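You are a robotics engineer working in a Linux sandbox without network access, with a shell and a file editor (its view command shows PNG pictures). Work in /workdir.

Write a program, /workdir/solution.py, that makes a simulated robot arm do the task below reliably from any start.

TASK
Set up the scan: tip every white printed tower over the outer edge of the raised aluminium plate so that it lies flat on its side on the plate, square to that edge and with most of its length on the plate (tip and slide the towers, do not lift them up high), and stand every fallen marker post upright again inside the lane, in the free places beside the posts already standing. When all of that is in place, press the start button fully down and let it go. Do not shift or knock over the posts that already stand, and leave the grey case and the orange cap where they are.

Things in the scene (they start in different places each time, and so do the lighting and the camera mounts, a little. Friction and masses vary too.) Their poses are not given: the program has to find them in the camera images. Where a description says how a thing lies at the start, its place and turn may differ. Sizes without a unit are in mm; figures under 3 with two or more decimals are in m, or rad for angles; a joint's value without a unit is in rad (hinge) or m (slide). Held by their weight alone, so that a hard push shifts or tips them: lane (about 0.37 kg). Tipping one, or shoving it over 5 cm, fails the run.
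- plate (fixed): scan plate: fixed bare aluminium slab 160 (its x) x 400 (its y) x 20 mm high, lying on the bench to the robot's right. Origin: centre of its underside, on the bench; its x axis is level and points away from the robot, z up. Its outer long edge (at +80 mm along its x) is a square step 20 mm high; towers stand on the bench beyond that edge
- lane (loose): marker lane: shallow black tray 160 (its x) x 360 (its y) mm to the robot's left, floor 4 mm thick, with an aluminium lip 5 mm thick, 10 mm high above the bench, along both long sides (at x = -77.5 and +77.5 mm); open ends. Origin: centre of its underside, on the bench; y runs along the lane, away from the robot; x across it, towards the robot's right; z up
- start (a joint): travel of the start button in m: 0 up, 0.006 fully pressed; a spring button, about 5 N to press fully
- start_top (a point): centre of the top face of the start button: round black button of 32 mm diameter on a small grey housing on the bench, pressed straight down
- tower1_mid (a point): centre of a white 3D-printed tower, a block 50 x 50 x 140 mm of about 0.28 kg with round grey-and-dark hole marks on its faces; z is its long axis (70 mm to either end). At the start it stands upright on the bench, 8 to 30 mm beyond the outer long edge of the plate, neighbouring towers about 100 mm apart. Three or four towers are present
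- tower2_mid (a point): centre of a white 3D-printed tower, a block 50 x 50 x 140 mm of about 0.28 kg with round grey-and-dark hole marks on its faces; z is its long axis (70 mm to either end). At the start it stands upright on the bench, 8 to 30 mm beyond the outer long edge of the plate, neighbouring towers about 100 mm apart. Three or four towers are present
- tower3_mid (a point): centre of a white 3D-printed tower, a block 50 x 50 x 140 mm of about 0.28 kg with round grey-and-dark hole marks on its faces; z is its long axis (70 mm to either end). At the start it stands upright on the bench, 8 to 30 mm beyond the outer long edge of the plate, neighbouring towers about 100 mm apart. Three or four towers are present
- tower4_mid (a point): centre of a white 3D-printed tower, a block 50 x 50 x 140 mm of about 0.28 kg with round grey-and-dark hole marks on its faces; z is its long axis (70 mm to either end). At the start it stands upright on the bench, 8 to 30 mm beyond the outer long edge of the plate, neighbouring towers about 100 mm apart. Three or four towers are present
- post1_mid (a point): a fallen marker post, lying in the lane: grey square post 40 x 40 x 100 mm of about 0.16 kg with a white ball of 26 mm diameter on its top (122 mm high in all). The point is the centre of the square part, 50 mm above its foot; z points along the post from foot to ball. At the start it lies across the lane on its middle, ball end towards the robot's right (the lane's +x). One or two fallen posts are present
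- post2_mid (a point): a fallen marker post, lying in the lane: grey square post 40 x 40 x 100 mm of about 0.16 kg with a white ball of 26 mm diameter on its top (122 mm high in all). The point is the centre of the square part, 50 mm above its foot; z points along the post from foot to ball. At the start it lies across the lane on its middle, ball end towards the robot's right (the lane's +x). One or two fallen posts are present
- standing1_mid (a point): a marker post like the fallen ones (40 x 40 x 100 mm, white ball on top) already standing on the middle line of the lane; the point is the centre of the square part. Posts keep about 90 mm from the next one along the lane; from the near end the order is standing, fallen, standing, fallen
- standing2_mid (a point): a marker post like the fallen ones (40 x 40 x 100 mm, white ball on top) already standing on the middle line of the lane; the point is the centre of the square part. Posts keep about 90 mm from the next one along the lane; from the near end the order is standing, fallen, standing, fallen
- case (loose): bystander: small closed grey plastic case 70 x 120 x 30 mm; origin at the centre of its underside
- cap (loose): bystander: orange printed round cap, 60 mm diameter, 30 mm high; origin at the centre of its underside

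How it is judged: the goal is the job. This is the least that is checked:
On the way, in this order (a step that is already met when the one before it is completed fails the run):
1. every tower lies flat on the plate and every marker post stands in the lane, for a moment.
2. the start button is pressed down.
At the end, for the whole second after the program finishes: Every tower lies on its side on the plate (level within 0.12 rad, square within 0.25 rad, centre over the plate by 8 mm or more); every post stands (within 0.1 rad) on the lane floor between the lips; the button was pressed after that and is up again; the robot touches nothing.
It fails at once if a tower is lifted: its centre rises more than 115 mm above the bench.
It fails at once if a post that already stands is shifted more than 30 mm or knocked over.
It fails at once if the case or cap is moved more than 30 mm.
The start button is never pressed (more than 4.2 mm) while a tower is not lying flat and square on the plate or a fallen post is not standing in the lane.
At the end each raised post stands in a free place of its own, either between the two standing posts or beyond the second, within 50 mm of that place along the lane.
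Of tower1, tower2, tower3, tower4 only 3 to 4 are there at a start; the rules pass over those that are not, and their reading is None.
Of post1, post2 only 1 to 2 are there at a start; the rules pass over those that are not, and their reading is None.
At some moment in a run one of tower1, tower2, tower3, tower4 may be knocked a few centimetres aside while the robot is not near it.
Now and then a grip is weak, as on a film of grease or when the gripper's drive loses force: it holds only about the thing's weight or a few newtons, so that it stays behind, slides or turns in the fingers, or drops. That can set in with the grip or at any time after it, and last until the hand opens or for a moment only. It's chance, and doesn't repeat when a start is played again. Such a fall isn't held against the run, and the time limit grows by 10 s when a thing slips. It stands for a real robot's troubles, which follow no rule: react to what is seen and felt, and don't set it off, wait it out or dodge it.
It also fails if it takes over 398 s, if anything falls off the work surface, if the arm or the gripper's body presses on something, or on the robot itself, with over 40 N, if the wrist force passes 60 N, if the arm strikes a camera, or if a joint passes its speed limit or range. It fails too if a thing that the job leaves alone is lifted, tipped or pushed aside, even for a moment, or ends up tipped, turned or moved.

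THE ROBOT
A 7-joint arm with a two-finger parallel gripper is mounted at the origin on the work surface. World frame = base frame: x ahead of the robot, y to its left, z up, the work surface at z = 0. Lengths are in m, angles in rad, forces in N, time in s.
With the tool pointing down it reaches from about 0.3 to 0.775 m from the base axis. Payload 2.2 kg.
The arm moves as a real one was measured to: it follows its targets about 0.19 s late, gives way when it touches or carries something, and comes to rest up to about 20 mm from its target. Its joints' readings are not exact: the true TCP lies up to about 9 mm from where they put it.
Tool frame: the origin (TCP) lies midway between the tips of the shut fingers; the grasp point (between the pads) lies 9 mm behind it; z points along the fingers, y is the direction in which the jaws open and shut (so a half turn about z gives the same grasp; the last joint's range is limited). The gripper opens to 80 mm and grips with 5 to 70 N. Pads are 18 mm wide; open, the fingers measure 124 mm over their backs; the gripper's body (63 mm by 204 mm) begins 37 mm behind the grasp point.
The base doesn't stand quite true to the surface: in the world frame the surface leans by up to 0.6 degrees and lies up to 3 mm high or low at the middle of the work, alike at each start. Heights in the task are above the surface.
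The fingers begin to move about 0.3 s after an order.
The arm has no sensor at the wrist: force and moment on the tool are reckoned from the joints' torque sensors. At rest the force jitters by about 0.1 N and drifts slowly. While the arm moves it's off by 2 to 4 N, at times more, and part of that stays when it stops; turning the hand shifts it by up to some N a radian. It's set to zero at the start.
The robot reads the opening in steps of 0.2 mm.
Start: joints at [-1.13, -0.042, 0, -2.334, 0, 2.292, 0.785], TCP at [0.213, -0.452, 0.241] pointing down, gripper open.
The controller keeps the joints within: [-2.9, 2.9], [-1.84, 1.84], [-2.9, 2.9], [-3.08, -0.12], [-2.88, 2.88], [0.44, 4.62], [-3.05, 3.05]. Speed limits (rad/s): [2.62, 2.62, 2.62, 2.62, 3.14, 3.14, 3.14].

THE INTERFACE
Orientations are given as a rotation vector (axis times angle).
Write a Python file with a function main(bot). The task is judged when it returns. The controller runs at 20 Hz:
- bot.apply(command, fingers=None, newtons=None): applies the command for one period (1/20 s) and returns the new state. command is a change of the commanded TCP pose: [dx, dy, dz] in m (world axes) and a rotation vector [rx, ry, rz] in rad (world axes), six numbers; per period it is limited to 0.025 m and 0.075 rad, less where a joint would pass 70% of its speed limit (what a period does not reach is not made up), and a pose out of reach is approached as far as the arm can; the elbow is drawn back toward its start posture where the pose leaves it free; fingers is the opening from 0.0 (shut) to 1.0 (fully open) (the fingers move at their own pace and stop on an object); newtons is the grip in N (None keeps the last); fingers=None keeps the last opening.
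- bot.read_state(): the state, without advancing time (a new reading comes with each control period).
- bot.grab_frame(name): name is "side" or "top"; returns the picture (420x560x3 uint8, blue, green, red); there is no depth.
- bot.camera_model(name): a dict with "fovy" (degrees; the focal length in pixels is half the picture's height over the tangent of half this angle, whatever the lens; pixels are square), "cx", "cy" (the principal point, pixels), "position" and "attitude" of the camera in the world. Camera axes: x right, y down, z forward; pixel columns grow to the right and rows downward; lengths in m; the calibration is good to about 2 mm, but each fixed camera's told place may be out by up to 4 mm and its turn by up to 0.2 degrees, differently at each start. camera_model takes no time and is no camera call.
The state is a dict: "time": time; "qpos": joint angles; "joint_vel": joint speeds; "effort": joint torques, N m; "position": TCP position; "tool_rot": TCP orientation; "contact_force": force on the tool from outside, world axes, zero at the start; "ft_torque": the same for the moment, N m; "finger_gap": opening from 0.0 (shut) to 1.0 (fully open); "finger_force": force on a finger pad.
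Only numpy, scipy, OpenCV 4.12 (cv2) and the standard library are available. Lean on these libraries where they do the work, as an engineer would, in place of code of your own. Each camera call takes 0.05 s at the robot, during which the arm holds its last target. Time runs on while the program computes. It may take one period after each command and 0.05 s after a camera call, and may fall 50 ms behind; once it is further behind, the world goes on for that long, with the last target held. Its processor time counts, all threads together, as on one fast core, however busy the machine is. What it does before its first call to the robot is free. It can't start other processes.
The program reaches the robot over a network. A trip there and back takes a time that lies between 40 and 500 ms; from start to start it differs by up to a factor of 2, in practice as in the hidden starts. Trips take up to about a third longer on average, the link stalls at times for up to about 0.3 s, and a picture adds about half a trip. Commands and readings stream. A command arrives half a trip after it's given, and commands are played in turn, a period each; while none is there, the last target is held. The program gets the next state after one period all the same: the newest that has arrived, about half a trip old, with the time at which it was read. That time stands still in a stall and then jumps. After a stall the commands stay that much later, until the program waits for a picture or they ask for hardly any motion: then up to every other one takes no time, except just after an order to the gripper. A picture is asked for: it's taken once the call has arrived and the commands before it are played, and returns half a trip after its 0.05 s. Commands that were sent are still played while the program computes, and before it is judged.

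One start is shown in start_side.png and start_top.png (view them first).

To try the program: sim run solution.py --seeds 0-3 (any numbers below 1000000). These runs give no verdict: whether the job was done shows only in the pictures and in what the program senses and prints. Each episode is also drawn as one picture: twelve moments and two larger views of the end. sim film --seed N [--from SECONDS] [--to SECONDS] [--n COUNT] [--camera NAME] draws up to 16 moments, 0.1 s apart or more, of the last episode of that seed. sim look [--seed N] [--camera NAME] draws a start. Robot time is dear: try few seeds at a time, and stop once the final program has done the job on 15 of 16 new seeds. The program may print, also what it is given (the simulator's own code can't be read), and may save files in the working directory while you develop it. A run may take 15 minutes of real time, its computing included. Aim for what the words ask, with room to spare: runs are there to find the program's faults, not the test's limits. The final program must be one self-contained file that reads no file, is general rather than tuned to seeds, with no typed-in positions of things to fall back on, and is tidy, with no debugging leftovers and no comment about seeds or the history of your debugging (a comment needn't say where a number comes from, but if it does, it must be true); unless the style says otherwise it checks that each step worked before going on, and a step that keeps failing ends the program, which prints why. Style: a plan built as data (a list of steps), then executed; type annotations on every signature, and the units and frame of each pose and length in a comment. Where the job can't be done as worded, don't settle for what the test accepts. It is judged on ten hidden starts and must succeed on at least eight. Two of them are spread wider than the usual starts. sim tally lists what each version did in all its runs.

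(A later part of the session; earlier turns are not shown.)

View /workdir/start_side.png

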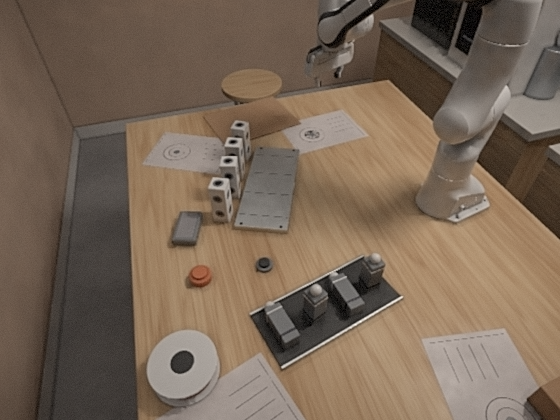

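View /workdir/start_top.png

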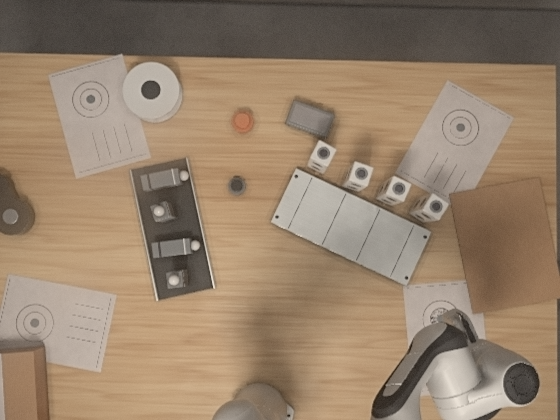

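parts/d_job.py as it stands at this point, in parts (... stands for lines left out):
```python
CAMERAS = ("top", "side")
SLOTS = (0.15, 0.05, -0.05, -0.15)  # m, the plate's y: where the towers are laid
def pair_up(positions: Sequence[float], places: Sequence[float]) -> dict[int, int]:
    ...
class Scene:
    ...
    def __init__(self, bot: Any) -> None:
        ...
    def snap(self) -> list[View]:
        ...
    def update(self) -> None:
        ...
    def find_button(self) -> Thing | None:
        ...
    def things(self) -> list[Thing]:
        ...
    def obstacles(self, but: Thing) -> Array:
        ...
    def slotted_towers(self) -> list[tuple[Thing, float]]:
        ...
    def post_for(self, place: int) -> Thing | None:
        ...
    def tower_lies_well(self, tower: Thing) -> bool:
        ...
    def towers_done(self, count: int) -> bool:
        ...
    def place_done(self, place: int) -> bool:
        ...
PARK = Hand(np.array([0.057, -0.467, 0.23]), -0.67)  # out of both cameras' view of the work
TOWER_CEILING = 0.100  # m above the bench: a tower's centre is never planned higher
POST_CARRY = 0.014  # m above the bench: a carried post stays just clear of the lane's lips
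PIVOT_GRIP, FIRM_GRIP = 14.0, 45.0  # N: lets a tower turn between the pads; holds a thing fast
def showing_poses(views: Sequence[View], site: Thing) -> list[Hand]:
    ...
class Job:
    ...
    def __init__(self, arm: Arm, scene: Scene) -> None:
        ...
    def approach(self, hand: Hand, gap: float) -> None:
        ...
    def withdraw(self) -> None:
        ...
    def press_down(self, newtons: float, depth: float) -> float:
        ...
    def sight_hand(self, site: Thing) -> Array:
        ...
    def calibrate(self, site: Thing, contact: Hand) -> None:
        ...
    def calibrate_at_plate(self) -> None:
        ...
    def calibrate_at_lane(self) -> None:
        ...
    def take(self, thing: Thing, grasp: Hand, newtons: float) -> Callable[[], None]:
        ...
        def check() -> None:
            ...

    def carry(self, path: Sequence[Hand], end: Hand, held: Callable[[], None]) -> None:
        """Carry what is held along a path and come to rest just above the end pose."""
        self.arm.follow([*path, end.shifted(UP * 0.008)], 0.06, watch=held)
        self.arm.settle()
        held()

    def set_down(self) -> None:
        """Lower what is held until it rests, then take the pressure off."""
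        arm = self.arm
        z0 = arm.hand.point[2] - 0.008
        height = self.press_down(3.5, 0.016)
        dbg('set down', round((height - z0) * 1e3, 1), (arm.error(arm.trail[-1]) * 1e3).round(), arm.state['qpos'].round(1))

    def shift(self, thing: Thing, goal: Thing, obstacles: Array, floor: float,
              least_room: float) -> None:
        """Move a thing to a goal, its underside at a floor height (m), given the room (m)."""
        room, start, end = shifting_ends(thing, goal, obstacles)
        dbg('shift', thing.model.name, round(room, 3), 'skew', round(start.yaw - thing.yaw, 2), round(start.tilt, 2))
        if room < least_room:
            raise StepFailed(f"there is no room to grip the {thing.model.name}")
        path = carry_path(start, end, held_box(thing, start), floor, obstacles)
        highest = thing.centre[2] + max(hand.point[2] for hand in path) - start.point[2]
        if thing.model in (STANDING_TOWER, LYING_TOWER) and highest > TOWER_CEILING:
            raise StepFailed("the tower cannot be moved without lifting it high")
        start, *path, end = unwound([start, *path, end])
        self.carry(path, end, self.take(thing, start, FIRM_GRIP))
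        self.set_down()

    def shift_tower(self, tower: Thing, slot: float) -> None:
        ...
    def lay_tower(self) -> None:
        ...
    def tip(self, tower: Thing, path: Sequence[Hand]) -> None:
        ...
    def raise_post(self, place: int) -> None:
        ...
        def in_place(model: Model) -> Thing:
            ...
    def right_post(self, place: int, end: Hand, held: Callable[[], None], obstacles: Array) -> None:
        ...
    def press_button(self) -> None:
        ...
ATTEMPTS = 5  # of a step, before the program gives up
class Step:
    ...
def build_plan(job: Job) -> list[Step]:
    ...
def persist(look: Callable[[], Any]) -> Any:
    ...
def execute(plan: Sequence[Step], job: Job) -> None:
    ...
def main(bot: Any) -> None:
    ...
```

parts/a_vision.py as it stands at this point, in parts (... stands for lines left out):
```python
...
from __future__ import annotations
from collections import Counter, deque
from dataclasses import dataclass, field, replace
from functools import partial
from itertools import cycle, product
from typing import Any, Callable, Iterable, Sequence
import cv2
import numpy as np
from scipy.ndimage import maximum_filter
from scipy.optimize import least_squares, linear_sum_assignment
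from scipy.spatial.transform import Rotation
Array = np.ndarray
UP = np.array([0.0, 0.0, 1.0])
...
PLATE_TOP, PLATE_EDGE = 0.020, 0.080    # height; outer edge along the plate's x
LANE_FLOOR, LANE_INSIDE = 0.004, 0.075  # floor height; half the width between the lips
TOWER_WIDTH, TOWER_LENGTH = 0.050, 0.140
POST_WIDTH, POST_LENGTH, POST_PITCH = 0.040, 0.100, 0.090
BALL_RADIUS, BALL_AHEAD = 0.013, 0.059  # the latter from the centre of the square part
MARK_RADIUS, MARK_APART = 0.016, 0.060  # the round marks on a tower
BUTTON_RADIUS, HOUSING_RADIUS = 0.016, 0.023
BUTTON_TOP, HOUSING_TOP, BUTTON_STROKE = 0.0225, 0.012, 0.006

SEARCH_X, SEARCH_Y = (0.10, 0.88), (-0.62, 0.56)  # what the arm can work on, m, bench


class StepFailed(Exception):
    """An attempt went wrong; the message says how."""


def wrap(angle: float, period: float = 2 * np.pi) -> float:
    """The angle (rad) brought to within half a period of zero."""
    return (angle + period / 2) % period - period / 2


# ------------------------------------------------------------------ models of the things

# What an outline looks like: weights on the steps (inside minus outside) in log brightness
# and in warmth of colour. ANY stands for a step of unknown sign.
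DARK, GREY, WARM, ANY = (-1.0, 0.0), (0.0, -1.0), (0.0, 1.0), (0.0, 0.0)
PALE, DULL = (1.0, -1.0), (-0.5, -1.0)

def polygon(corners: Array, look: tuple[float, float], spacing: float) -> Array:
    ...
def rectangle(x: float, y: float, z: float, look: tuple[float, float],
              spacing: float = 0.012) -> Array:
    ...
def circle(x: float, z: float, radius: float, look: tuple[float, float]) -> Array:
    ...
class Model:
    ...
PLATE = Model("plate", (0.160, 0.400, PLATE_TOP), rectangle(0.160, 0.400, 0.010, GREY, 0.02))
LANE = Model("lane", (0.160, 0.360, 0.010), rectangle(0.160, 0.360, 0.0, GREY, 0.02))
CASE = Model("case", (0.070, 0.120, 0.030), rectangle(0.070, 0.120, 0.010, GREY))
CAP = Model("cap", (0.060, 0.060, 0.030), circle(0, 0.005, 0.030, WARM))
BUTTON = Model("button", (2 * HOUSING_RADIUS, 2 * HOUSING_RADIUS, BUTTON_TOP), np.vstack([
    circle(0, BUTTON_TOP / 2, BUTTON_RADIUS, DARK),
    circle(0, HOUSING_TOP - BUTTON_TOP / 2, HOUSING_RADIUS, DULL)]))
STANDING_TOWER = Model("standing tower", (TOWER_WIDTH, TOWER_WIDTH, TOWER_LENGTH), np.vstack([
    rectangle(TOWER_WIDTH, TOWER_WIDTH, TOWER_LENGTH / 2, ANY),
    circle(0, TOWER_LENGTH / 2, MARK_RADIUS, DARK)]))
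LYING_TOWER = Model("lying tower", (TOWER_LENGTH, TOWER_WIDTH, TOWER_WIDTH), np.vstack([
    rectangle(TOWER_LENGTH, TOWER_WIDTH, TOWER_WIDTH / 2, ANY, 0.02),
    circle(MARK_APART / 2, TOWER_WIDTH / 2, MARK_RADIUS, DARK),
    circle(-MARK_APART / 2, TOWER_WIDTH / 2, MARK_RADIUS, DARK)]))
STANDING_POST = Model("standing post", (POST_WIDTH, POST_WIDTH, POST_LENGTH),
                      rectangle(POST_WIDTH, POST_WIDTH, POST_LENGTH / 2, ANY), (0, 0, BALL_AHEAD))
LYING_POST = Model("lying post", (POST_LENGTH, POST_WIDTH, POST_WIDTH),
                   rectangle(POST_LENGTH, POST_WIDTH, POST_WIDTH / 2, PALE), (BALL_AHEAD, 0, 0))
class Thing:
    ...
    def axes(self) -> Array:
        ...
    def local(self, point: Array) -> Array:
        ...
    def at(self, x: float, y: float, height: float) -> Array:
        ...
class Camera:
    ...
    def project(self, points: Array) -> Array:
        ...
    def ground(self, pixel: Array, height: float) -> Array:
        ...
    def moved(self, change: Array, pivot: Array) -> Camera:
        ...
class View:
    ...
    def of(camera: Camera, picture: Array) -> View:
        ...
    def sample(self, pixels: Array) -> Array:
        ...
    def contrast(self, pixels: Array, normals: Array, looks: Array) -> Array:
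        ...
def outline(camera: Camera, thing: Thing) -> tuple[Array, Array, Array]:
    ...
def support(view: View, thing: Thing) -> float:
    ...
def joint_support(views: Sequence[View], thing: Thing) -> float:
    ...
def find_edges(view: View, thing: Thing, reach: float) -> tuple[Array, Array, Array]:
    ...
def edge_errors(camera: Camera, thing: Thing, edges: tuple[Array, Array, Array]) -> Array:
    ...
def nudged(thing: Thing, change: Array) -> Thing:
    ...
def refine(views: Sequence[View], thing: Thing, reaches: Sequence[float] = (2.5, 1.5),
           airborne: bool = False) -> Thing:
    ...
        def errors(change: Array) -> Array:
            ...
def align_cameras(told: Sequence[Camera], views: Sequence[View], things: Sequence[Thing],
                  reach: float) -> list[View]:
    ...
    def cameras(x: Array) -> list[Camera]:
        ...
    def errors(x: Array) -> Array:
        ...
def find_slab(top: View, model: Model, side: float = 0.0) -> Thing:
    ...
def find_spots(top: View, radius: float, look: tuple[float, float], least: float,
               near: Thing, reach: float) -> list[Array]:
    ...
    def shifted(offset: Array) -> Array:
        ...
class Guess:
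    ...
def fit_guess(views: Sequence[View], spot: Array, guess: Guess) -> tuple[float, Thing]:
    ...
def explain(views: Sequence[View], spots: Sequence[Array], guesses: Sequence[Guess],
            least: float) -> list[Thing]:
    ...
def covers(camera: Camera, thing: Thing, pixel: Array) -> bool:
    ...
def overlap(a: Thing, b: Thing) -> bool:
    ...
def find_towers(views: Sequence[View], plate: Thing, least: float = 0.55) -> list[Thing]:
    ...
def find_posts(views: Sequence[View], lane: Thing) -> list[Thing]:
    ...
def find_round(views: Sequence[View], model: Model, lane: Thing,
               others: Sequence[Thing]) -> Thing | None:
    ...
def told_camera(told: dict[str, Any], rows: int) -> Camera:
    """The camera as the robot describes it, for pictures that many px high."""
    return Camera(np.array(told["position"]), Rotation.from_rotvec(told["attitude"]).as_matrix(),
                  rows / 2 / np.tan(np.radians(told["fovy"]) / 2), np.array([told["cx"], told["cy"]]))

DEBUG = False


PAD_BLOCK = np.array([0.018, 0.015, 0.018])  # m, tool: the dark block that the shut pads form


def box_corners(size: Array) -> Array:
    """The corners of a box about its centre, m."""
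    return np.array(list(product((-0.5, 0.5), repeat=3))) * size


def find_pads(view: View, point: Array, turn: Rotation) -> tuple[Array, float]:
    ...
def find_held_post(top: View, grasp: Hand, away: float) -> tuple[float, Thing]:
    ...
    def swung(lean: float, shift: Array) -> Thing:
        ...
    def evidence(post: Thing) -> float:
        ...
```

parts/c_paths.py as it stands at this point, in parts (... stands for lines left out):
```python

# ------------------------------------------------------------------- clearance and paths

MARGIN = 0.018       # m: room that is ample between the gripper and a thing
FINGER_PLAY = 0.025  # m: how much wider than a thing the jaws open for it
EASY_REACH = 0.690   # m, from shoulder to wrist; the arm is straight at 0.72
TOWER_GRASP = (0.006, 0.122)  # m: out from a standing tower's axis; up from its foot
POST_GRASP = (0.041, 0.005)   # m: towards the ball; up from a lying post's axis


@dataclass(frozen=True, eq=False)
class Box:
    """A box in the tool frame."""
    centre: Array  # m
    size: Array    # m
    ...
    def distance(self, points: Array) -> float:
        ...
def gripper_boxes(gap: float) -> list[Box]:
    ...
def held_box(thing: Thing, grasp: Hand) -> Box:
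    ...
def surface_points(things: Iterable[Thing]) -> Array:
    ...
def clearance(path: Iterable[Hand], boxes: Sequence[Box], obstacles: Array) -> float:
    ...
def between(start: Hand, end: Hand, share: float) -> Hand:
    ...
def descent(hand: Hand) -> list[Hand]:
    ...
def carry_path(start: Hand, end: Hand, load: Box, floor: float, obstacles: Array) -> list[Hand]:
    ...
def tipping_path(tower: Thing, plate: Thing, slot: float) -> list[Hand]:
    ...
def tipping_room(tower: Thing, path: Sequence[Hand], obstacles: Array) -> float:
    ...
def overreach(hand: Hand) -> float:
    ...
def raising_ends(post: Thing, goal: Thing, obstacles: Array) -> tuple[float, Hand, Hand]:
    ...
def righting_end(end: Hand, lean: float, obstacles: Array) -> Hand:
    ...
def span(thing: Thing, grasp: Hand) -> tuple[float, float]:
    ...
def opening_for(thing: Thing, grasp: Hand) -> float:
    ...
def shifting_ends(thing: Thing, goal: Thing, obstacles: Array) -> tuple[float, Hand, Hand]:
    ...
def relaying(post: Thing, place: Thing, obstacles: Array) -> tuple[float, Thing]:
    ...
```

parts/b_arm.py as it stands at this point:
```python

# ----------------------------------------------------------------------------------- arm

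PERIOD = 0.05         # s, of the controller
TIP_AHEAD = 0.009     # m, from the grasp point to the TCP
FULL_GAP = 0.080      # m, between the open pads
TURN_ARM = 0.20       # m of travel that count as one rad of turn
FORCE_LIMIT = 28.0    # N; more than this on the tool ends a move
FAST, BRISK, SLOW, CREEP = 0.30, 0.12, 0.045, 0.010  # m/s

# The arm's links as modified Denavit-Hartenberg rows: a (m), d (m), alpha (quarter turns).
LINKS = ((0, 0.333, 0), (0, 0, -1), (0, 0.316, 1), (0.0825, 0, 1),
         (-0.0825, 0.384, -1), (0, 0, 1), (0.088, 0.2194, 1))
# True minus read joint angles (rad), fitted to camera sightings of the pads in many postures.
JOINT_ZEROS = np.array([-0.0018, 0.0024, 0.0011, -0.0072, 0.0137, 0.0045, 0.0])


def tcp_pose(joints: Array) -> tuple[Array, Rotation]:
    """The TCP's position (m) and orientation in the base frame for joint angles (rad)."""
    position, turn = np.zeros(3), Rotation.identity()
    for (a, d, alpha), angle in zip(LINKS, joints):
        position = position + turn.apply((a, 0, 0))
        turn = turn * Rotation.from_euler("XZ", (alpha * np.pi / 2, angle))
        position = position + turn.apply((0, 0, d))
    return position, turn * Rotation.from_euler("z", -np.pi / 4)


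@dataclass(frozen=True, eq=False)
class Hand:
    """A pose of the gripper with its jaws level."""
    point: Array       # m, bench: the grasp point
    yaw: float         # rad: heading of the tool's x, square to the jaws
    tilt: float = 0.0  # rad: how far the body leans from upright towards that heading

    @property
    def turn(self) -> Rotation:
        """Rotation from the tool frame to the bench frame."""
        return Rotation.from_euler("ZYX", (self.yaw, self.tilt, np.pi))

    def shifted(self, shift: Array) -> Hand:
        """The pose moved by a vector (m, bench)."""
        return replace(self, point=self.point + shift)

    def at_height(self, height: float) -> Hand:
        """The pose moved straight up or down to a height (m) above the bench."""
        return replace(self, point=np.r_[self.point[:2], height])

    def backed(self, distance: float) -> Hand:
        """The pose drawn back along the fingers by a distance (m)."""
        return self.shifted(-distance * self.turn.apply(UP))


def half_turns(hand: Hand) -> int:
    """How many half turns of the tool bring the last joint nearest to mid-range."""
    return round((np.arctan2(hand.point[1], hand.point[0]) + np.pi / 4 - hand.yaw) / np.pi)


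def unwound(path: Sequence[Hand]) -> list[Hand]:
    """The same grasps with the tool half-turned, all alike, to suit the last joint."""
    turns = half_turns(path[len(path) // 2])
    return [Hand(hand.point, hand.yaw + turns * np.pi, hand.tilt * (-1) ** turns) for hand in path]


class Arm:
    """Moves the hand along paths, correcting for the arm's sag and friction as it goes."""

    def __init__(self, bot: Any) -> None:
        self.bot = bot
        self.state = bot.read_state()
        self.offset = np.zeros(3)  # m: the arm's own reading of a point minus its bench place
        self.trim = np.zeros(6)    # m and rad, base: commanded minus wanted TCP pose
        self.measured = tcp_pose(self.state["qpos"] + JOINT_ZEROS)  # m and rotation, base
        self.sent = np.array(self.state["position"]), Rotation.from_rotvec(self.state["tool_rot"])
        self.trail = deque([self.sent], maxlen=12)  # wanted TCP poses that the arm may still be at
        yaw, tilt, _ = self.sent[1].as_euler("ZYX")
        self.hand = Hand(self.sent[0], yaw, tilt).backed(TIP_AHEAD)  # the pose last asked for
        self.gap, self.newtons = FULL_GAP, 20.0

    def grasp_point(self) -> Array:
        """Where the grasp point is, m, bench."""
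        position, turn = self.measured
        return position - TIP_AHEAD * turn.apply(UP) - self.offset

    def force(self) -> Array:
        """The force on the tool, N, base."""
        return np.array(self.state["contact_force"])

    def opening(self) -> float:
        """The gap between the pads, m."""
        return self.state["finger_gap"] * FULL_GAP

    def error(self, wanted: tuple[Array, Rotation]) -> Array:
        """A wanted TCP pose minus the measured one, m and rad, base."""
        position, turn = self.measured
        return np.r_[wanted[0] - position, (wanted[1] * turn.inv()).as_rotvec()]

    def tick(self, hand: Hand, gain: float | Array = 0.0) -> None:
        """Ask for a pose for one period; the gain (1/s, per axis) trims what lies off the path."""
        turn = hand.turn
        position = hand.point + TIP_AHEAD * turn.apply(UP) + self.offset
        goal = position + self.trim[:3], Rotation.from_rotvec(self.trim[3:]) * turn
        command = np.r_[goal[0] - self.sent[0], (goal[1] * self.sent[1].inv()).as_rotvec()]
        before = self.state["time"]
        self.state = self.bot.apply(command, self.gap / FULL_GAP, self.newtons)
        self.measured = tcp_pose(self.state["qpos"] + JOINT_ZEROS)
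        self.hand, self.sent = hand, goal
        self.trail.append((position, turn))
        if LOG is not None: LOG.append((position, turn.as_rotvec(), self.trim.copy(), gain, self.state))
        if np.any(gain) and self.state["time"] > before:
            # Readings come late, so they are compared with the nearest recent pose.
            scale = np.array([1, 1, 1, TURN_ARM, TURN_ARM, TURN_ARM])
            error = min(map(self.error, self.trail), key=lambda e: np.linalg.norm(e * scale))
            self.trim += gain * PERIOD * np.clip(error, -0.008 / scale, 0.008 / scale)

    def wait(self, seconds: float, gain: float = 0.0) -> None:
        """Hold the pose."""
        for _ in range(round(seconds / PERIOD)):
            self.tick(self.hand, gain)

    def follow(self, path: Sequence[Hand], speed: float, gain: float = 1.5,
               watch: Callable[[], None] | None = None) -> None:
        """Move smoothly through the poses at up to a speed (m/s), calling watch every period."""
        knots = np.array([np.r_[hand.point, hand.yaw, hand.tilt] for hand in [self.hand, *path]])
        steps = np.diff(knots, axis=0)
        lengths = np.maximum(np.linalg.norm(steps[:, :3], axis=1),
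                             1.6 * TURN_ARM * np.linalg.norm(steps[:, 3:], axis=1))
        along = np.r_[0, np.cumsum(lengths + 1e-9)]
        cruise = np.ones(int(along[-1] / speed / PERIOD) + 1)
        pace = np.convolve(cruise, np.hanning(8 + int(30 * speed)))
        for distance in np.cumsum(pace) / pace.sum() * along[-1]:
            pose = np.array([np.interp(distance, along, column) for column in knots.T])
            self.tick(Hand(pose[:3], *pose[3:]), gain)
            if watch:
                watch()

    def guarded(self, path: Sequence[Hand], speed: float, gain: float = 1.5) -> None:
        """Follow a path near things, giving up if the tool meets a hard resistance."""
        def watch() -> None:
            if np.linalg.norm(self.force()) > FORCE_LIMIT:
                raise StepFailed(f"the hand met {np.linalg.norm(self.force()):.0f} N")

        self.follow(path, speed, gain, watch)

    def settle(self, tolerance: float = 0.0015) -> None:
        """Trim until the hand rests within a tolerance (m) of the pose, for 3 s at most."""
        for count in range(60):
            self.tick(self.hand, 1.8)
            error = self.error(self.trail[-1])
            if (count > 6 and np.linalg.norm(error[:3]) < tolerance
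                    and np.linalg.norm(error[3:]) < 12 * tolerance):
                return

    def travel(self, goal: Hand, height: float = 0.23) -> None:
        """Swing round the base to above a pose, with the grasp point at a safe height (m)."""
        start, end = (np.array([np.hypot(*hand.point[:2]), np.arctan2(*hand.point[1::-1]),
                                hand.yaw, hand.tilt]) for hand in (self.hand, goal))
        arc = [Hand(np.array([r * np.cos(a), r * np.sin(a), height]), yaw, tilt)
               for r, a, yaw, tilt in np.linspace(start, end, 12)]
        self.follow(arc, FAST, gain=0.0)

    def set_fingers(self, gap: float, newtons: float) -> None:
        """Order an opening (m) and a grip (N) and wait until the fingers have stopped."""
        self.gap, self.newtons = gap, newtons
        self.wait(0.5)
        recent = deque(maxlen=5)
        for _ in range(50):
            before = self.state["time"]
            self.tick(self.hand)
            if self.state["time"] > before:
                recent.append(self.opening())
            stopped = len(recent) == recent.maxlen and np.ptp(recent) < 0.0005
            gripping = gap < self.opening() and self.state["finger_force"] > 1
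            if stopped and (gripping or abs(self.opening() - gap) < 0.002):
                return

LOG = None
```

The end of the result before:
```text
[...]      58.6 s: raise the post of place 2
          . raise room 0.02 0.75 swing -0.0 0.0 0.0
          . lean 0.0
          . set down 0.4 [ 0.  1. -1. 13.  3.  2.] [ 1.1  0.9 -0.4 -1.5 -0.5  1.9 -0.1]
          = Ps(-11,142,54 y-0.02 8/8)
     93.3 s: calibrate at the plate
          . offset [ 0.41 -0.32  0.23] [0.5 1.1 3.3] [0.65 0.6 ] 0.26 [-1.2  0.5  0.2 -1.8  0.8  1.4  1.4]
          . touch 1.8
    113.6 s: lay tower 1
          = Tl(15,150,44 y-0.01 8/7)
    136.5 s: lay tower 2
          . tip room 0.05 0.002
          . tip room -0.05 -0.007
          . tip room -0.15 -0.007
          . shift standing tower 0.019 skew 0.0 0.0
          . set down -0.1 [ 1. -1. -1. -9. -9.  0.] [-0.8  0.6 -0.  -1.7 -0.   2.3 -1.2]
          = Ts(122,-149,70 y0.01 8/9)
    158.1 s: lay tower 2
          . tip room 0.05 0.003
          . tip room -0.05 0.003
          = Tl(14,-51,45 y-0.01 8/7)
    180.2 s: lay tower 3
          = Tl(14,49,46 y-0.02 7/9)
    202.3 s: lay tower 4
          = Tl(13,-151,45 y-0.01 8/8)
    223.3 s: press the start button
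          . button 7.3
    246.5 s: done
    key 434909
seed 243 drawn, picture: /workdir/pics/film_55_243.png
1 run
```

```bash
cd /workdir; python3 - <<'E'
import re
s=''.join(open(f'parts/{n}.py').read() for n in('a_vision','b_arm','c_paths','d_job'))
s='\n'.join(l for l in s.split('\n') if not re.search(r'\bdbg\(|DEBUG|\bLOG\b|SHOW\(|SNAP\(',l))
s=s.replace("        z0 = arm.hand.point[2] - 0.008\n","")
a=s.index("    def set_down"); b=s.index("    def shift(")
s=s[:a]+'''    def set_down(self) -> None:
        """Lower what is held until it rests."""
        self.press_down(3.5, 0.016)

'''+s[b:]
# gather constants and helpers in their sections
s=s.replace("PAD_BLOCK = np.array([0.018, 0.015, 0.018])  # m, tool: the dark block that the shut pads form\n","")
g="TOWER_GRASP = (0.006, 0.122)  # m: out from a standing tower's axis; up from its foot\nPOST_GRASP = (0.041, 0.005)   # m: towards the ball; up from a lying post's axis\n"
assert g in s
s=s.replace(g,"")
s=s.replace("\nSEARCH_X, SEARCH_Y =","PAD_BLOCK = np.array([0.018, 0.015, 0.018])  # tool frame: the dark block that the shut pads form\n\n"+g+"\nSEARCH_X, SEARCH_Y =",1)
m=re.search(r'def box_corners.*?\n\n\n',s,re.S); s=s.replace(m.group(0),"").replace("# ------------------------------------------------------------------ models",m.group(0)+"# ------------------------------------------------------------------ models")
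m=re.search(r'def told_camera.*?\n\n\n',s,re.S); s=s.replace(m.group(0),"").replace('@dataclass(frozen=True, eq=False)\nclass View',m.group(0)+'@dataclass(frozen=True, eq=False)\nclass View')
s=re.sub(r'\n{4,}','\n\n\n',s)
s=re.sub(r'([^\n])\n\n(# -{10,})',r'\1\n\n\n\2',s)
open('solution.py','w').write(s)
E
awk 'length>100{print FILENAME":"NR": "length}' solution.py; wc -l solution.py; sed -n 1,470p solution.py
```

```bash
cd /workdir; sed -n '471,830p' solution.py
```

```bash
cd /workdir; sed -n '831,$p' solution.py
```

```text
solution.py:174: 102
solution.py:778: 101
solution.py:893: 101
solution.py:1085: 103
solution.py:1165: 106
solution.py:1170: 104
solution.py:1198: 101
1283 solution.py
"""Set up the scan: lay the towers on the plate, raise the fallen posts, press start.

Units are m, rad, N and s unless a comment says px (picture pixels).
Frames:
  base   the robot's frame, in which it reports and takes poses.
  bench  the base frame levelled onto the work surface (z = 0), as the cameras see it.
         Things and planned hand poses are in this frame unless a comment says otherwise.
  thing  origin at a thing's centre, z up; x runs along a lying post (towards its ball) or
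         tower. The plate's and the lane's axes are those of the task description.
  tool   origin at the grasp point between the pads, z along the fingers, y along the jaws.
"""
from __future__ import annotations

from collections import Counter, deque
from dataclasses import dataclass, field, replace
from functools import partial
from itertools import cycle, product
from typing import Any, Callable, Iterable, Sequence

import cv2
import numpy as np
from scipy.ndimage import maximum_filter
from scipy.optimize import least_squares, linear_sum_assignment
from scipy.spatial.transform import Rotation

Array = np.ndarray
UP = np.array([0.0, 0.0, 1.0])

# Sizes of the things, m.
PLATE_TOP, PLATE_EDGE = 0.020, 0.080    # height; outer edge along the plate's x
LANE_FLOOR, LANE_INSIDE = 0.004, 0.075  # floor height; half the width between the lips
TOWER_WIDTH, TOWER_LENGTH = 0.050, 0.140
POST_WIDTH, POST_LENGTH, POST_PITCH = 0.040, 0.100, 0.090
BALL_RADIUS, BALL_AHEAD = 0.013, 0.059  # the latter from the centre of the square part
MARK_RADIUS, MARK_APART = 0.016, 0.060  # the round marks on a tower
BUTTON_RADIUS, HOUSING_RADIUS = 0.016, 0.023
BUTTON_TOP, HOUSING_TOP, BUTTON_STROKE = 0.0225, 0.012, 0.006
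PAD_BLOCK = np.array([0.018, 0.015, 0.018])  # tool frame: the dark block that the shut pads form

TOWER_GRASP = (0.006, 0.122)  # m: out from a standing tower's axis; up from its foot
POST_GRASP = (0.041, 0.005)   # m: towards the ball; up from a lying post's axis

SEARCH_X, SEARCH_Y = (0.10, 0.88), (-0.62, 0.56)  # what the arm can work on, m, bench


class StepFailed(Exception):
    """An attempt went wrong; the message says how."""


def wrap(angle: float, period: float = 2 * np.pi) -> float:
    """The angle (rad) brought to within half a period of zero."""
    return (angle + period / 2) % period - period / 2


def box_corners(size: Array) -> Array:
    """The corners of a box about its centre, m."""
    return np.array(list(product((-0.5, 0.5), repeat=3))) * size


# ------------------------------------------------------------------ models of the things

# What an outline looks like: weights on the steps (inside minus outside) in log brightness
# and in warmth of colour. ANY stands for a step of unknown sign.
DARK, GREY, WARM, ANY = (-1.0, 0.0), (0.0, -1.0), (0.0, 1.0), (0.0, 0.0)
PALE, DULL = (1.0, -1.0), (-0.5, -1.0)


def polygon(corners: Array, look: tuple[float, float], spacing: float) -> Array:
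    """Edge probes round anticlockwise corners (m): rows of point, tangent and look."""
    rows = []
    for a, b in zip(corners, np.roll(corners, -1, axis=0)):
        length = np.linalg.norm(b - a)
        count = max(1, round(length / spacing))
        rows += [np.r_[a + (b - a) * (k + 0.5) / count, (b - a) / length, look]
                 for k in range(count)]
    return np.array(rows)


def rectangle(x: float, y: float, z: float, look: tuple[float, float],
              spacing: float = 0.012) -> Array:
    """Probes round a level x by y rectangle at height z (m, thing frame)."""
    signs = np.array([(1, 1, 2), (-1, 1, 2), (-1, -1, 2), (1, -1, 2)])
    return polygon(signs * (x, y, z) / 2, look, spacing)


def circle(x: float, z: float, radius: float, look: tuple[float, float]) -> Array:
    """Probes round a level circle about (x, 0, z) (m, thing frame)."""
    return np.array([(x + radius * np.cos(a), radius * np.sin(a), z,
                      -np.sin(a), np.cos(a), 0, *look)
                     for a in np.linspace(0, 2 * np.pi, 16, endpoint=False)])


@dataclass(frozen=True, eq=False)
class Model:
    """How a kind of thing looks from above, and the room it takes (m, thing frame)."""
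    name: str
    size: tuple[float, float, float]
    probes: Array
    ball: tuple[float, float, float] | None = None  # centre of a post's ball


PLATE = Model("plate", (0.160, 0.400, PLATE_TOP), rectangle(0.160, 0.400, 0.010, GREY, 0.02))
LANE = Model("lane", (0.160, 0.360, 0.010), rectangle(0.160, 0.360, 0.0, GREY, 0.02))
CASE = Model("case", (0.070, 0.120, 0.030), rectangle(0.070, 0.120, 0.010, GREY))
CAP = Model("cap", (0.060, 0.060, 0.030), circle(0, 0.005, 0.030, WARM))
BUTTON = Model("button", (2 * HOUSING_RADIUS, 2 * HOUSING_RADIUS, BUTTON_TOP), np.vstack([
    circle(0, BUTTON_TOP / 2, BUTTON_RADIUS, DARK),
    circle(0, HOUSING_TOP - BUTTON_TOP / 2, HOUSING_RADIUS, DULL)]))
STANDING_TOWER = Model("standing tower", (TOWER_WIDTH, TOWER_WIDTH, TOWER_LENGTH), np.vstack([
    rectangle(TOWER_WIDTH, TOWER_WIDTH, TOWER_LENGTH / 2, ANY),
    circle(0, TOWER_LENGTH / 2, MARK_RADIUS, DARK)]))
LYING_TOWER = Model("lying tower", (TOWER_LENGTH, TOWER_WIDTH, TOWER_WIDTH), np.vstack([
    rectangle(TOWER_LENGTH, TOWER_WIDTH, TOWER_WIDTH / 2, ANY, 0.02),
    circle(MARK_APART / 2, TOWER_WIDTH / 2, MARK_RADIUS, DARK),
    circle(-MARK_APART / 2, TOWER_WIDTH / 2, MARK_RADIUS, DARK)]))
STANDING_POST = Model("standing post", (POST_WIDTH, POST_WIDTH, POST_LENGTH),
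                      rectangle(POST_WIDTH, POST_WIDTH, POST_LENGTH / 2, ANY), (0, 0, BALL_AHEAD))
LYING_POST = Model("lying post", (POST_LENGTH, POST_WIDTH, POST_WIDTH),
                   rectangle(POST_LENGTH, POST_WIDTH, POST_WIDTH / 2, PALE), (BALL_AHEAD, 0, 0))


@dataclass(frozen=True, eq=False)
class Thing:
    """A model at a pose."""
    model: Model
    centre: Array       # m, bench
    yaw: float = 0.0    # rad, about the bench's z
    pitch: float = 0.0  # rad, about the thing's y

    @property
    def axes(self) -> Array:
        """Rotation matrix from the thing's frame to the bench frame."""
        return Rotation.from_euler("ZY", (self.yaw, self.pitch)).as_matrix()

    def local(self, point: Array) -> Array:
        """Bench points in the thing's frame, m."""
        return (point - self.centre) @ self.axes

    def at(self, x: float, y: float, height: float) -> Array:
        """The bench point (m) at x, y of the thing's frame and a height above the bench."""
        return np.r_[(self.centre + self.axes @ (x, y, 0))[:2], height]


# -------------------------------------------------------------------------------- vision

@dataclass(frozen=True, eq=False)
class Camera:
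    """A pinhole camera."""
    position: Array   # m, bench
    axes: Array       # rotation matrix, camera to bench
    focal: float      # px
    principal: Array  # px

    def project(self, points: Array) -> Array:
        """Pixels of bench points (m)."""
        seen = (points - self.position) @ self.axes
        return seen[..., :2] / seen[..., 2:] * self.focal + self.principal

    def ground(self, pixel: Array, height: float) -> Array:
        """The bench point (m) at the given height that a pixel shows."""
        ray = self.axes @ np.r_[(pixel - self.principal) / self.focal, 1.0]
        return self.position + ray * (height - self.position[2]) / ray[2]

    def moved(self, change: Array, pivot: Array) -> Camera:
        """The camera turned by change[3:] (rad) about the pivot and shifted by change[:3] (m)."""
        turn = Rotation.from_rotvec(change[3:]).as_matrix()
        return replace(self, axes=turn @ self.axes,
                       position=pivot + turn @ (self.position - pivot) + change[:3])


def told_camera(told: dict[str, Any], rows: int) -> Camera:
    """The camera as the robot describes it, for pictures that many px high."""
    return Camera(np.array(told["position"]), Rotation.from_rotvec(told["attitude"]).as_matrix(),
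                  rows / 2 / np.tan(np.radians(told["fovy"]) / 2), np.array([told["cx"], told["cy"]]))


@dataclass(frozen=True, eq=False)
class View:
    """A picture, as log brightness and warmth of colour per pixel, with its camera."""
    camera: Camera
    channels: Array

    @staticmethod
    def of(camera: Camera, picture: Array) -> View:
        """The view for a blue-green-red picture."""
        bgr = cv2.GaussianBlur(picture.astype(np.float32), (0, 0), 0.6) + 25
        warmth = 1.7 * np.log(bgr[..., 2] / bgr[..., 0])
        return View(camera, np.dstack([np.log(bgr.mean(axis=2)), warmth]))

    def sample(self, pixels: Array) -> Array:
        """Both channels at an array of sub-pixel places."""
        grid = pixels.reshape(-1, pixels.shape[-2], 2).astype(np.float32)
        return cv2.remap(self.channels, grid, None, cv2.INTER_LINEAR,
                         borderMode=cv2.BORDER_REPLICATE).reshape(pixels.shape)

    def contrast(self, pixels: Array, normals: Array, looks: Array) -> Array:
        """Strength of the expected step across outline pixels with outward normals."""
        step = self.sample(pixels - 1.1 * normals) - self.sample(pixels + 1.1 * normals)
        return np.where(looks.any(axis=-1), (step * looks).sum(axis=-1),
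                        np.linalg.norm(step, axis=-1) - 0.04)


def outline(camera: Camera, thing: Thing) -> tuple[Array, Array, Array]:
    """A thing's probes in the picture: pixels, outward unit normals and looks."""
    axes, probes = thing.axes, thing.model.probes
    points = thing.centre + probes[:, :3] @ axes.T
    pixels = camera.project(points)
    along = camera.project(points + 1e-3 * probes[:, 3:6] @ axes.T) - pixels
    normals = along[:, ::-1] * (-1, 1) / np.linalg.norm(along, axis=1, keepdims=True)
    looks = probes[:, 6:]
    if thing.model.ball is not None:
        ball = thing.centre + axes @ thing.model.ball
        ring = circle(0, 0, 1.0, PALE)
        rim = camera.project(ball + BALL_RADIUS * ring[:, :3] @ camera.axes.T)
        pixels, normals = np.vstack([pixels, rim]), np.vstack([normals, ring[:, :2]])
        looks = np.vstack([looks, ring[:, 6:]])
    return pixels, normals, looks


def support(view: View, thing: Thing) -> float:
    """How well the picture bears a thing out, up to 1."""
    return float(np.tanh(view.contrast(*outline(view.camera, thing)) / 0.25).mean())


def joint_support(views: Sequence[View], thing: Thing) -> float:
    """The support in the top and the side view together; the top view counts double."""
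    return float(np.average([support(view, thing) for view in views], weights=(2, 1)))


def find_edges(view: View, thing: Thing, reach: float) -> tuple[Array, Array, Array]:
    """The best edge within reach (px) of each probe: pixels, normals and weights."""
    pixels, normals, looks = outline(view.camera, thing)
    offsets = np.arange(-reach, reach + 0.1, 0.25)
    strength = view.contrast(pixels + offsets[:, None, None] * normals, normals, looks)
    best = (strength * np.exp(-0.5 * (offsets[:, None] / reach) ** 2)).argmax(axis=0)
    peak = strength[best, np.arange(len(best))]
    weights = np.clip(peak / 0.25, 0, 1) * (np.abs(offsets[best]) < reach)
    return pixels + offsets[best, None] * normals, normals, weights


def edge_errors(camera: Camera, thing: Thing, edges: tuple[Array, Array, Array]) -> Array:
    """Weighted distances (px) from a thing's outline to the edges found for it."""
    pixels, normals, weights = edges
    return weights * ((outline(camera, thing)[0] - pixels) * normals).sum(axis=1)


def nudged(thing: Thing, change: Array) -> Thing:
    """The thing changed by x, y (m), yaw (rad) and, if given, z (m) and pitch (rad)."""
    x, y, yaw, z, pitch = np.pad(change, (0, 5 - len(change)))
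    return Thing(thing.model, thing.centre + (x, y, z), thing.yaw + yaw, thing.pitch + pitch)


def refine(views: Sequence[View], thing: Thing, reaches: Sequence[float] = (2.5, 1.5),
           airborne: bool = False) -> Thing:
    """The thing fitted to the edges; if airborne, its height and pitch are fitted too."""
    leeway = np.array([0.01, 0.01, 0.2, 0.01, 0.1])[:5 if airborne else 3]  # m and rad
    for reach in reaches:
        edges = [find_edges(view, thing, reach) for view in views]

        def errors(change: Array) -> Array:
            moved = nudged(thing, change * leeway)
            return np.concatenate([change] + [edge_errors(view.camera, moved, found)
                                              for view, found in zip(views, edges)])

        fit = least_squares(errors, np.zeros(len(leeway)), loss="soft_l1", f_scale=0.5, max_nfev=4)
        thing = nudged(thing, fit.x * leeway)
    return thing


def align_cameras(told: Sequence[Camera], views: Sequence[View], things: Sequence[Thing],
                  reach: float) -> list[View]:
    """The views with the told cameras corrected to agree on things that rest on the bench."""
    mount = np.array([0.003] * 3 + [0.002] * 3)       # doubt in a camera's pose, m and rad
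    bench = np.array([0, 0, 0.003, 0.008, 0.008, 0])  # doubt in the surface's pose, m and rad
    leeway = np.array([0.02, 0.02, 0.2])              # a thing's x, y (m) and yaw (rad)
    middle = np.mean([thing.centre for thing in things], axis=0)
    edges = [[find_edges(view, thing, reach) for thing in things] for view in views]
    split = 6 * (len(views) + 1)

    def cameras(x: Array) -> list[Camera]:
        common, *own = x[:split].reshape(-1, 6)
        return [camera.moved(change * mount, camera.position).moved(common * bench, middle)
                for camera, change in zip(told, own)]

    def errors(x: Array) -> Array:
        moved = [nudged(thing, change * leeway)
                 for thing, change in zip(things, x[split:].reshape(-1, 3))]
        return np.concatenate([0.7 * x] + [edge_errors(camera, thing, found)
                                           for camera, row in zip(cameras(x), edges)
                                           for thing, found in zip(moved, row)])

    fit = least_squares(errors, np.zeros(split + 3 * len(things)), loss="soft_l1", max_nfev=6)
    return [replace(view, camera=camera) for view, camera in zip(views, cameras(fit.x))]


def find_slab(top: View, model: Model, side: float = 0.0) -> Thing:
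    """Where a model's footprint best fits a grey patch on the wooden bench.

    A side of +1 or -1 keeps its centre to the robot's left or right.
    """
    cell, rim = 0.005, 0.015  # m: grid of the search; width of the border that must be empty
    x, y = np.meshgrid(np.arange(*SEARCH_X, cell), np.arange(*SEARCH_Y, cell), indexing="ij")
    plan = top.sample(top.camera.project(np.dstack([x, y, np.full_like(x, model.size[2])])))
    warmth = plan[..., 1] / np.median(plan[..., 1])  # 1 on wood, about 0 on grey
    filled = np.interp(warmth, (0.5, 0.75), (1, 0)).astype(np.float32)
    half = np.array(model.size[:2]) / 2
    count = int((np.linalg.norm(half) + rim) / cell) + 1
    offsets = np.moveaxis(np.mgrid[-count:count + 1, -count:count + 1], 0, -1) * cell
    found = []
    for yaw in np.arange(-np.pi / 2, np.pi / 2, 0.05):
        turn = Rotation.from_euler("z", yaw).as_matrix()[:2, :2]
        outside = (np.abs(offsets @ turn) - half).max(axis=-1)
        inner, border = outside < 0, (outside >= 0) & (outside < rim)
        kernel = inner / inner.sum() - 0.7 * border / border.sum()
        match = cv2.filter2D(filled, -1, kernel.astype(np.float32)) * (side * y >= 0)
        found.append((match.max(), match.argmax(), yaw))
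    match, index, yaw = max(found)
    if match < 0.4:
        raise StepFailed(f"the {model.name} is not to be seen")
    place = np.array([x.flat[index], y.flat[index], model.size[2] / 2])
    return refine([top], Thing(model, place, yaw), (3.0, 2.0))


def find_spots(top: View, radius: float, look: tuple[float, float], least: float,
               near: Thing, reach: float) -> list[Array]:
    """Pixels of round spots of about the given radius (m) within reach (m) of a thing."""
    size = radius * top.camera.focal / (top.camera.position[2] - 0.06)  # px
    image = top.channels @ np.array(look, np.float32)

    def shifted(offset: Array) -> Array:
        return cv2.warpAffine(image, np.c_[np.eye(2), offset], image.shape[::-1],
                              borderMode=cv2.BORDER_REPLICATE)

    steps = np.sort([shifted(0.5 * size * ray) - shifted(1.3 * size * ray)
                     for ray in circle(0, 0, 1.0, look)[:, :2]], axis=0)
    votes = cv2.GaussianBlur(steps[2:8].mean(axis=0), (0, 0), 0.8)  # the weaker directions decide
    peaks = np.argwhere((votes == maximum_filter(votes, 11)) & (votes > least))[:, ::-1]
    limit = np.array(near.model.size[:2]) / 2 + reach
    return [peak for peak in peaks.astype(float)
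            if (np.abs(near.local(top.camera.ground(peak, 0.06))[:2]) < limit).all()]


@dataclass(frozen=True)
class Guess:
    """One way to explain a round spot."""
    model: Model
    height: float                     # m, of the thing's centre above the bench
    spot: tuple[float, float, float]  # m, the spot in the thing's frame
    turns: float                      # rad, the range of yaw to try
    airborne: bool = False            # whether it may rest askew on something


def fit_guess(views: Sequence[View], spot: Array, guess: Guess) -> tuple[float, Thing]:
    """The best fit of a guess at a spot (px) of the top view, and its support in the views."""
    top = views[0]
    anchor = top.camera.ground(spot, guess.height + guess.spot[2])
    tries = [Thing(guess.model, anchor - Rotation.from_euler("z", yaw).apply(guess.spot), yaw)
             for yaw in np.arange(0, guess.turns, 0.1)]
    thing = refine([top], max(tries, key=partial(support, top)), (2.5,))
    thing = refine(views, thing, airborne=guess.airborne)
    return joint_support(views, thing), thing


def explain(views: Sequence[View], spots: Sequence[Array], guesses: Sequence[Guess],
            least: float) -> list[Thing]:
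    """The things that best explain the spots of the top view, clearest first.

    A spot that lies on a thing already found counts as explained.
    """
    fits = [(*fit_guess(views, spot, guess), spot) for spot, guess in product(spots, guesses)]
    things: list[Thing] = []
    for score, thing, spot in sorted(fits, key=lambda fit: -fit[0]):
        if score > least and not any(covers(views[0].camera, other, spot) or overlap(thing, other)
                                     or overlap(other, thing) for other in things):
            things.append(thing)
    return things


def covers(camera: Camera, thing: Thing, pixel: Array) -> bool:
    """Whether a pixel lies within a thing's silhouette."""
    corners = box_corners(np.array(thing.model.size))
    if thing.model.ball is not None:
        corners = np.vstack([corners, thing.model.ball + box_corners(np.full(3, BALL_RADIUS))])
    hull = cv2.convexHull(camera.project(thing.centre + corners @ thing.axes.T).astype(np.float32))
    return cv2.pointPolygonTest(hull, tuple(pixel), False) >= 0


def overlap(a: Thing, b: Thing) -> bool:
    """Whether the middle line of a runs through the footprint of b."""
    ends = np.linspace(-0.5, 0.5, 5)[:, None] * (a.model.size[0] - a.model.size[1])
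    line = b.local(a.centre + ends * a.axes[:, 0])
    return bool((np.abs(line[:, :2]) < np.array(b.model.size[:2]) / 2 + 0.005).all(axis=1).any())


def find_towers(views: Sequence[View], plate: Thing, least: float = 0.55) -> list[Thing]:
    """All towers, standing or lying, that have at least the given support."""
    mark = (MARK_APART / 2, 0, TOWER_WIDTH / 2)
    return explain(views, find_spots(views[0], MARK_RADIUS, DARK, 0.12, plate, 0.2), [
        Guess(STANDING_TOWER, TOWER_LENGTH / 2, (0, 0, TOWER_LENGTH / 2), np.pi / 2),
        Guess(LYING_TOWER, PLATE_TOP + TOWER_WIDTH / 2, mark, 2 * np.pi, airborne=True),
        Guess(LYING_TOWER, TOWER_WIDTH / 2, mark, 2 * np.pi, airborne=True)], least)


def find_posts(views: Sequence[View], lane: Thing) -> list[Thing]:
    """All posts, standing or lying."""
    return explain(views, find_spots(views[0], BALL_RADIUS, PALE, 0.1, lane, 0.15), [
        Guess(STANDING_POST, LANE_FLOOR + POST_LENGTH / 2, STANDING_POST.ball, np.pi / 2),
        Guess(LYING_POST, LANE_FLOOR + POST_WIDTH / 2, LYING_POST.ball, 2 * np.pi, airborne=True)],
        0.43)


def find_round(views: Sequence[View], model: Model, lane: Thing,
               others: Sequence[Thing]) -> Thing | None:
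    """The button or the cap: the best round spot of its look that is none of the other things."""
    top, look = views[0], tuple(model.probes[-1, 6:])
    wood = np.median(top.channels, axis=(0, 1))
    fits = []
    for spot in find_spots(top, model.size[0] / 2, look, 0.10, lane, 0.5):
        place = top.camera.ground(spot, model.size[2] / 2)
        in_area = SEARCH_X[0] < place[0] < SEARCH_X[1] and SEARCH_Y[0] < place[1] < SEARCH_Y[1]
        if (in_area and (top.sample(spot[None])[0] - wood) @ look > 0.08
                and not any(covers(top.camera, other, spot) for other in [lane, *others])):
            fits.append(refine([top], Thing(model, place)))
    return max((fit for fit in fits if joint_support(views, fit) > 0.25),
               key=partial(joint_support, views), default=None)


def find_pads(view: View, point: Array, turn: Rotation) -> tuple[Array, float]:
    """The pixel of the shut pads, expected near a grasp point (m, bench), and its support."""
    corners = view.camera.project(point + turn.apply(box_corners(PAD_BLOCK)))
    hull = cv2.convexHull(corners.astype(np.float32))[:, 0]
    probes = polygon(np.c_[hull, np.zeros(len(hull))], DARK, 1.0)
    normals = probes[:, 4:2:-1] * (1, -1)
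    shifts = np.array(list(product(np.arange(-9, 9.1, 0.25), repeat=2)))  # px
    steps = view.contrast(probes[:, :2] + shifts[:, None], normals, probes[:, 6:])
    scores = np.tanh(steps / 0.8).mean(axis=1)
    return view.camera.project(point) + shifts[scores.argmax()], float(scores.max())


def find_held_post(top: View, grasp: Hand, away: float) -> tuple[float, Thing]:
    """How far (rad) a held post's foot has swung out towards a heading (rad), and that post.

    The face on that side shows from above for a length that grows with the swing.
    """
    ahead, up = POST_GRASP

    def swung(lean: float, shift: Array) -> Thing:
        post = Thing(LYING_POST, grasp.point, away + np.pi, lean - np.pi / 2)
        return replace(post, centre=post.at(0, 0, grasp.point[2]) - post.axes @ (ahead, 0, -up)
                       + Rotation.from_euler("z", away).apply((*shift, 0)))

    def evidence(post: Thing) -> float:
        pixels, normals, looks = outline(top.camera, post)
        spans = np.minimum(np.linalg.norm(pixels - np.roll(pixels, 1, axis=0), axis=1), 5.0)  # px
        spans[len(LYING_POST.probes):] = 4.0  # the ball, which is clearest, counts extra
        return float(spans @ (np.tanh(top.contrast(pixels, normals, looks) / 0.15) - 0.35))

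    shifts = list(product(np.arange(-0.008, 0.0081, 0.002), (-0.003, 0.0, 0.003)))  # m
    lean, shift = max(product(np.arange(0, 1.55, 0.05), shifts),
                      key=lambda guess: evidence(swung(*guess)))
    return lean, swung(lean, shift)


# ----------------------------------------------------------------------------------- arm

PERIOD = 0.05         # s, of the controller
TIP_AHEAD = 0.009     # m, from the grasp point to the TCP
FULL_GAP = 0.080      # m, between the open pads
TURN_ARM = 0.20       # m of travel that count as one rad of turn
FORCE_LIMIT = 28.0    # N; more than this on the tool ends a move
```

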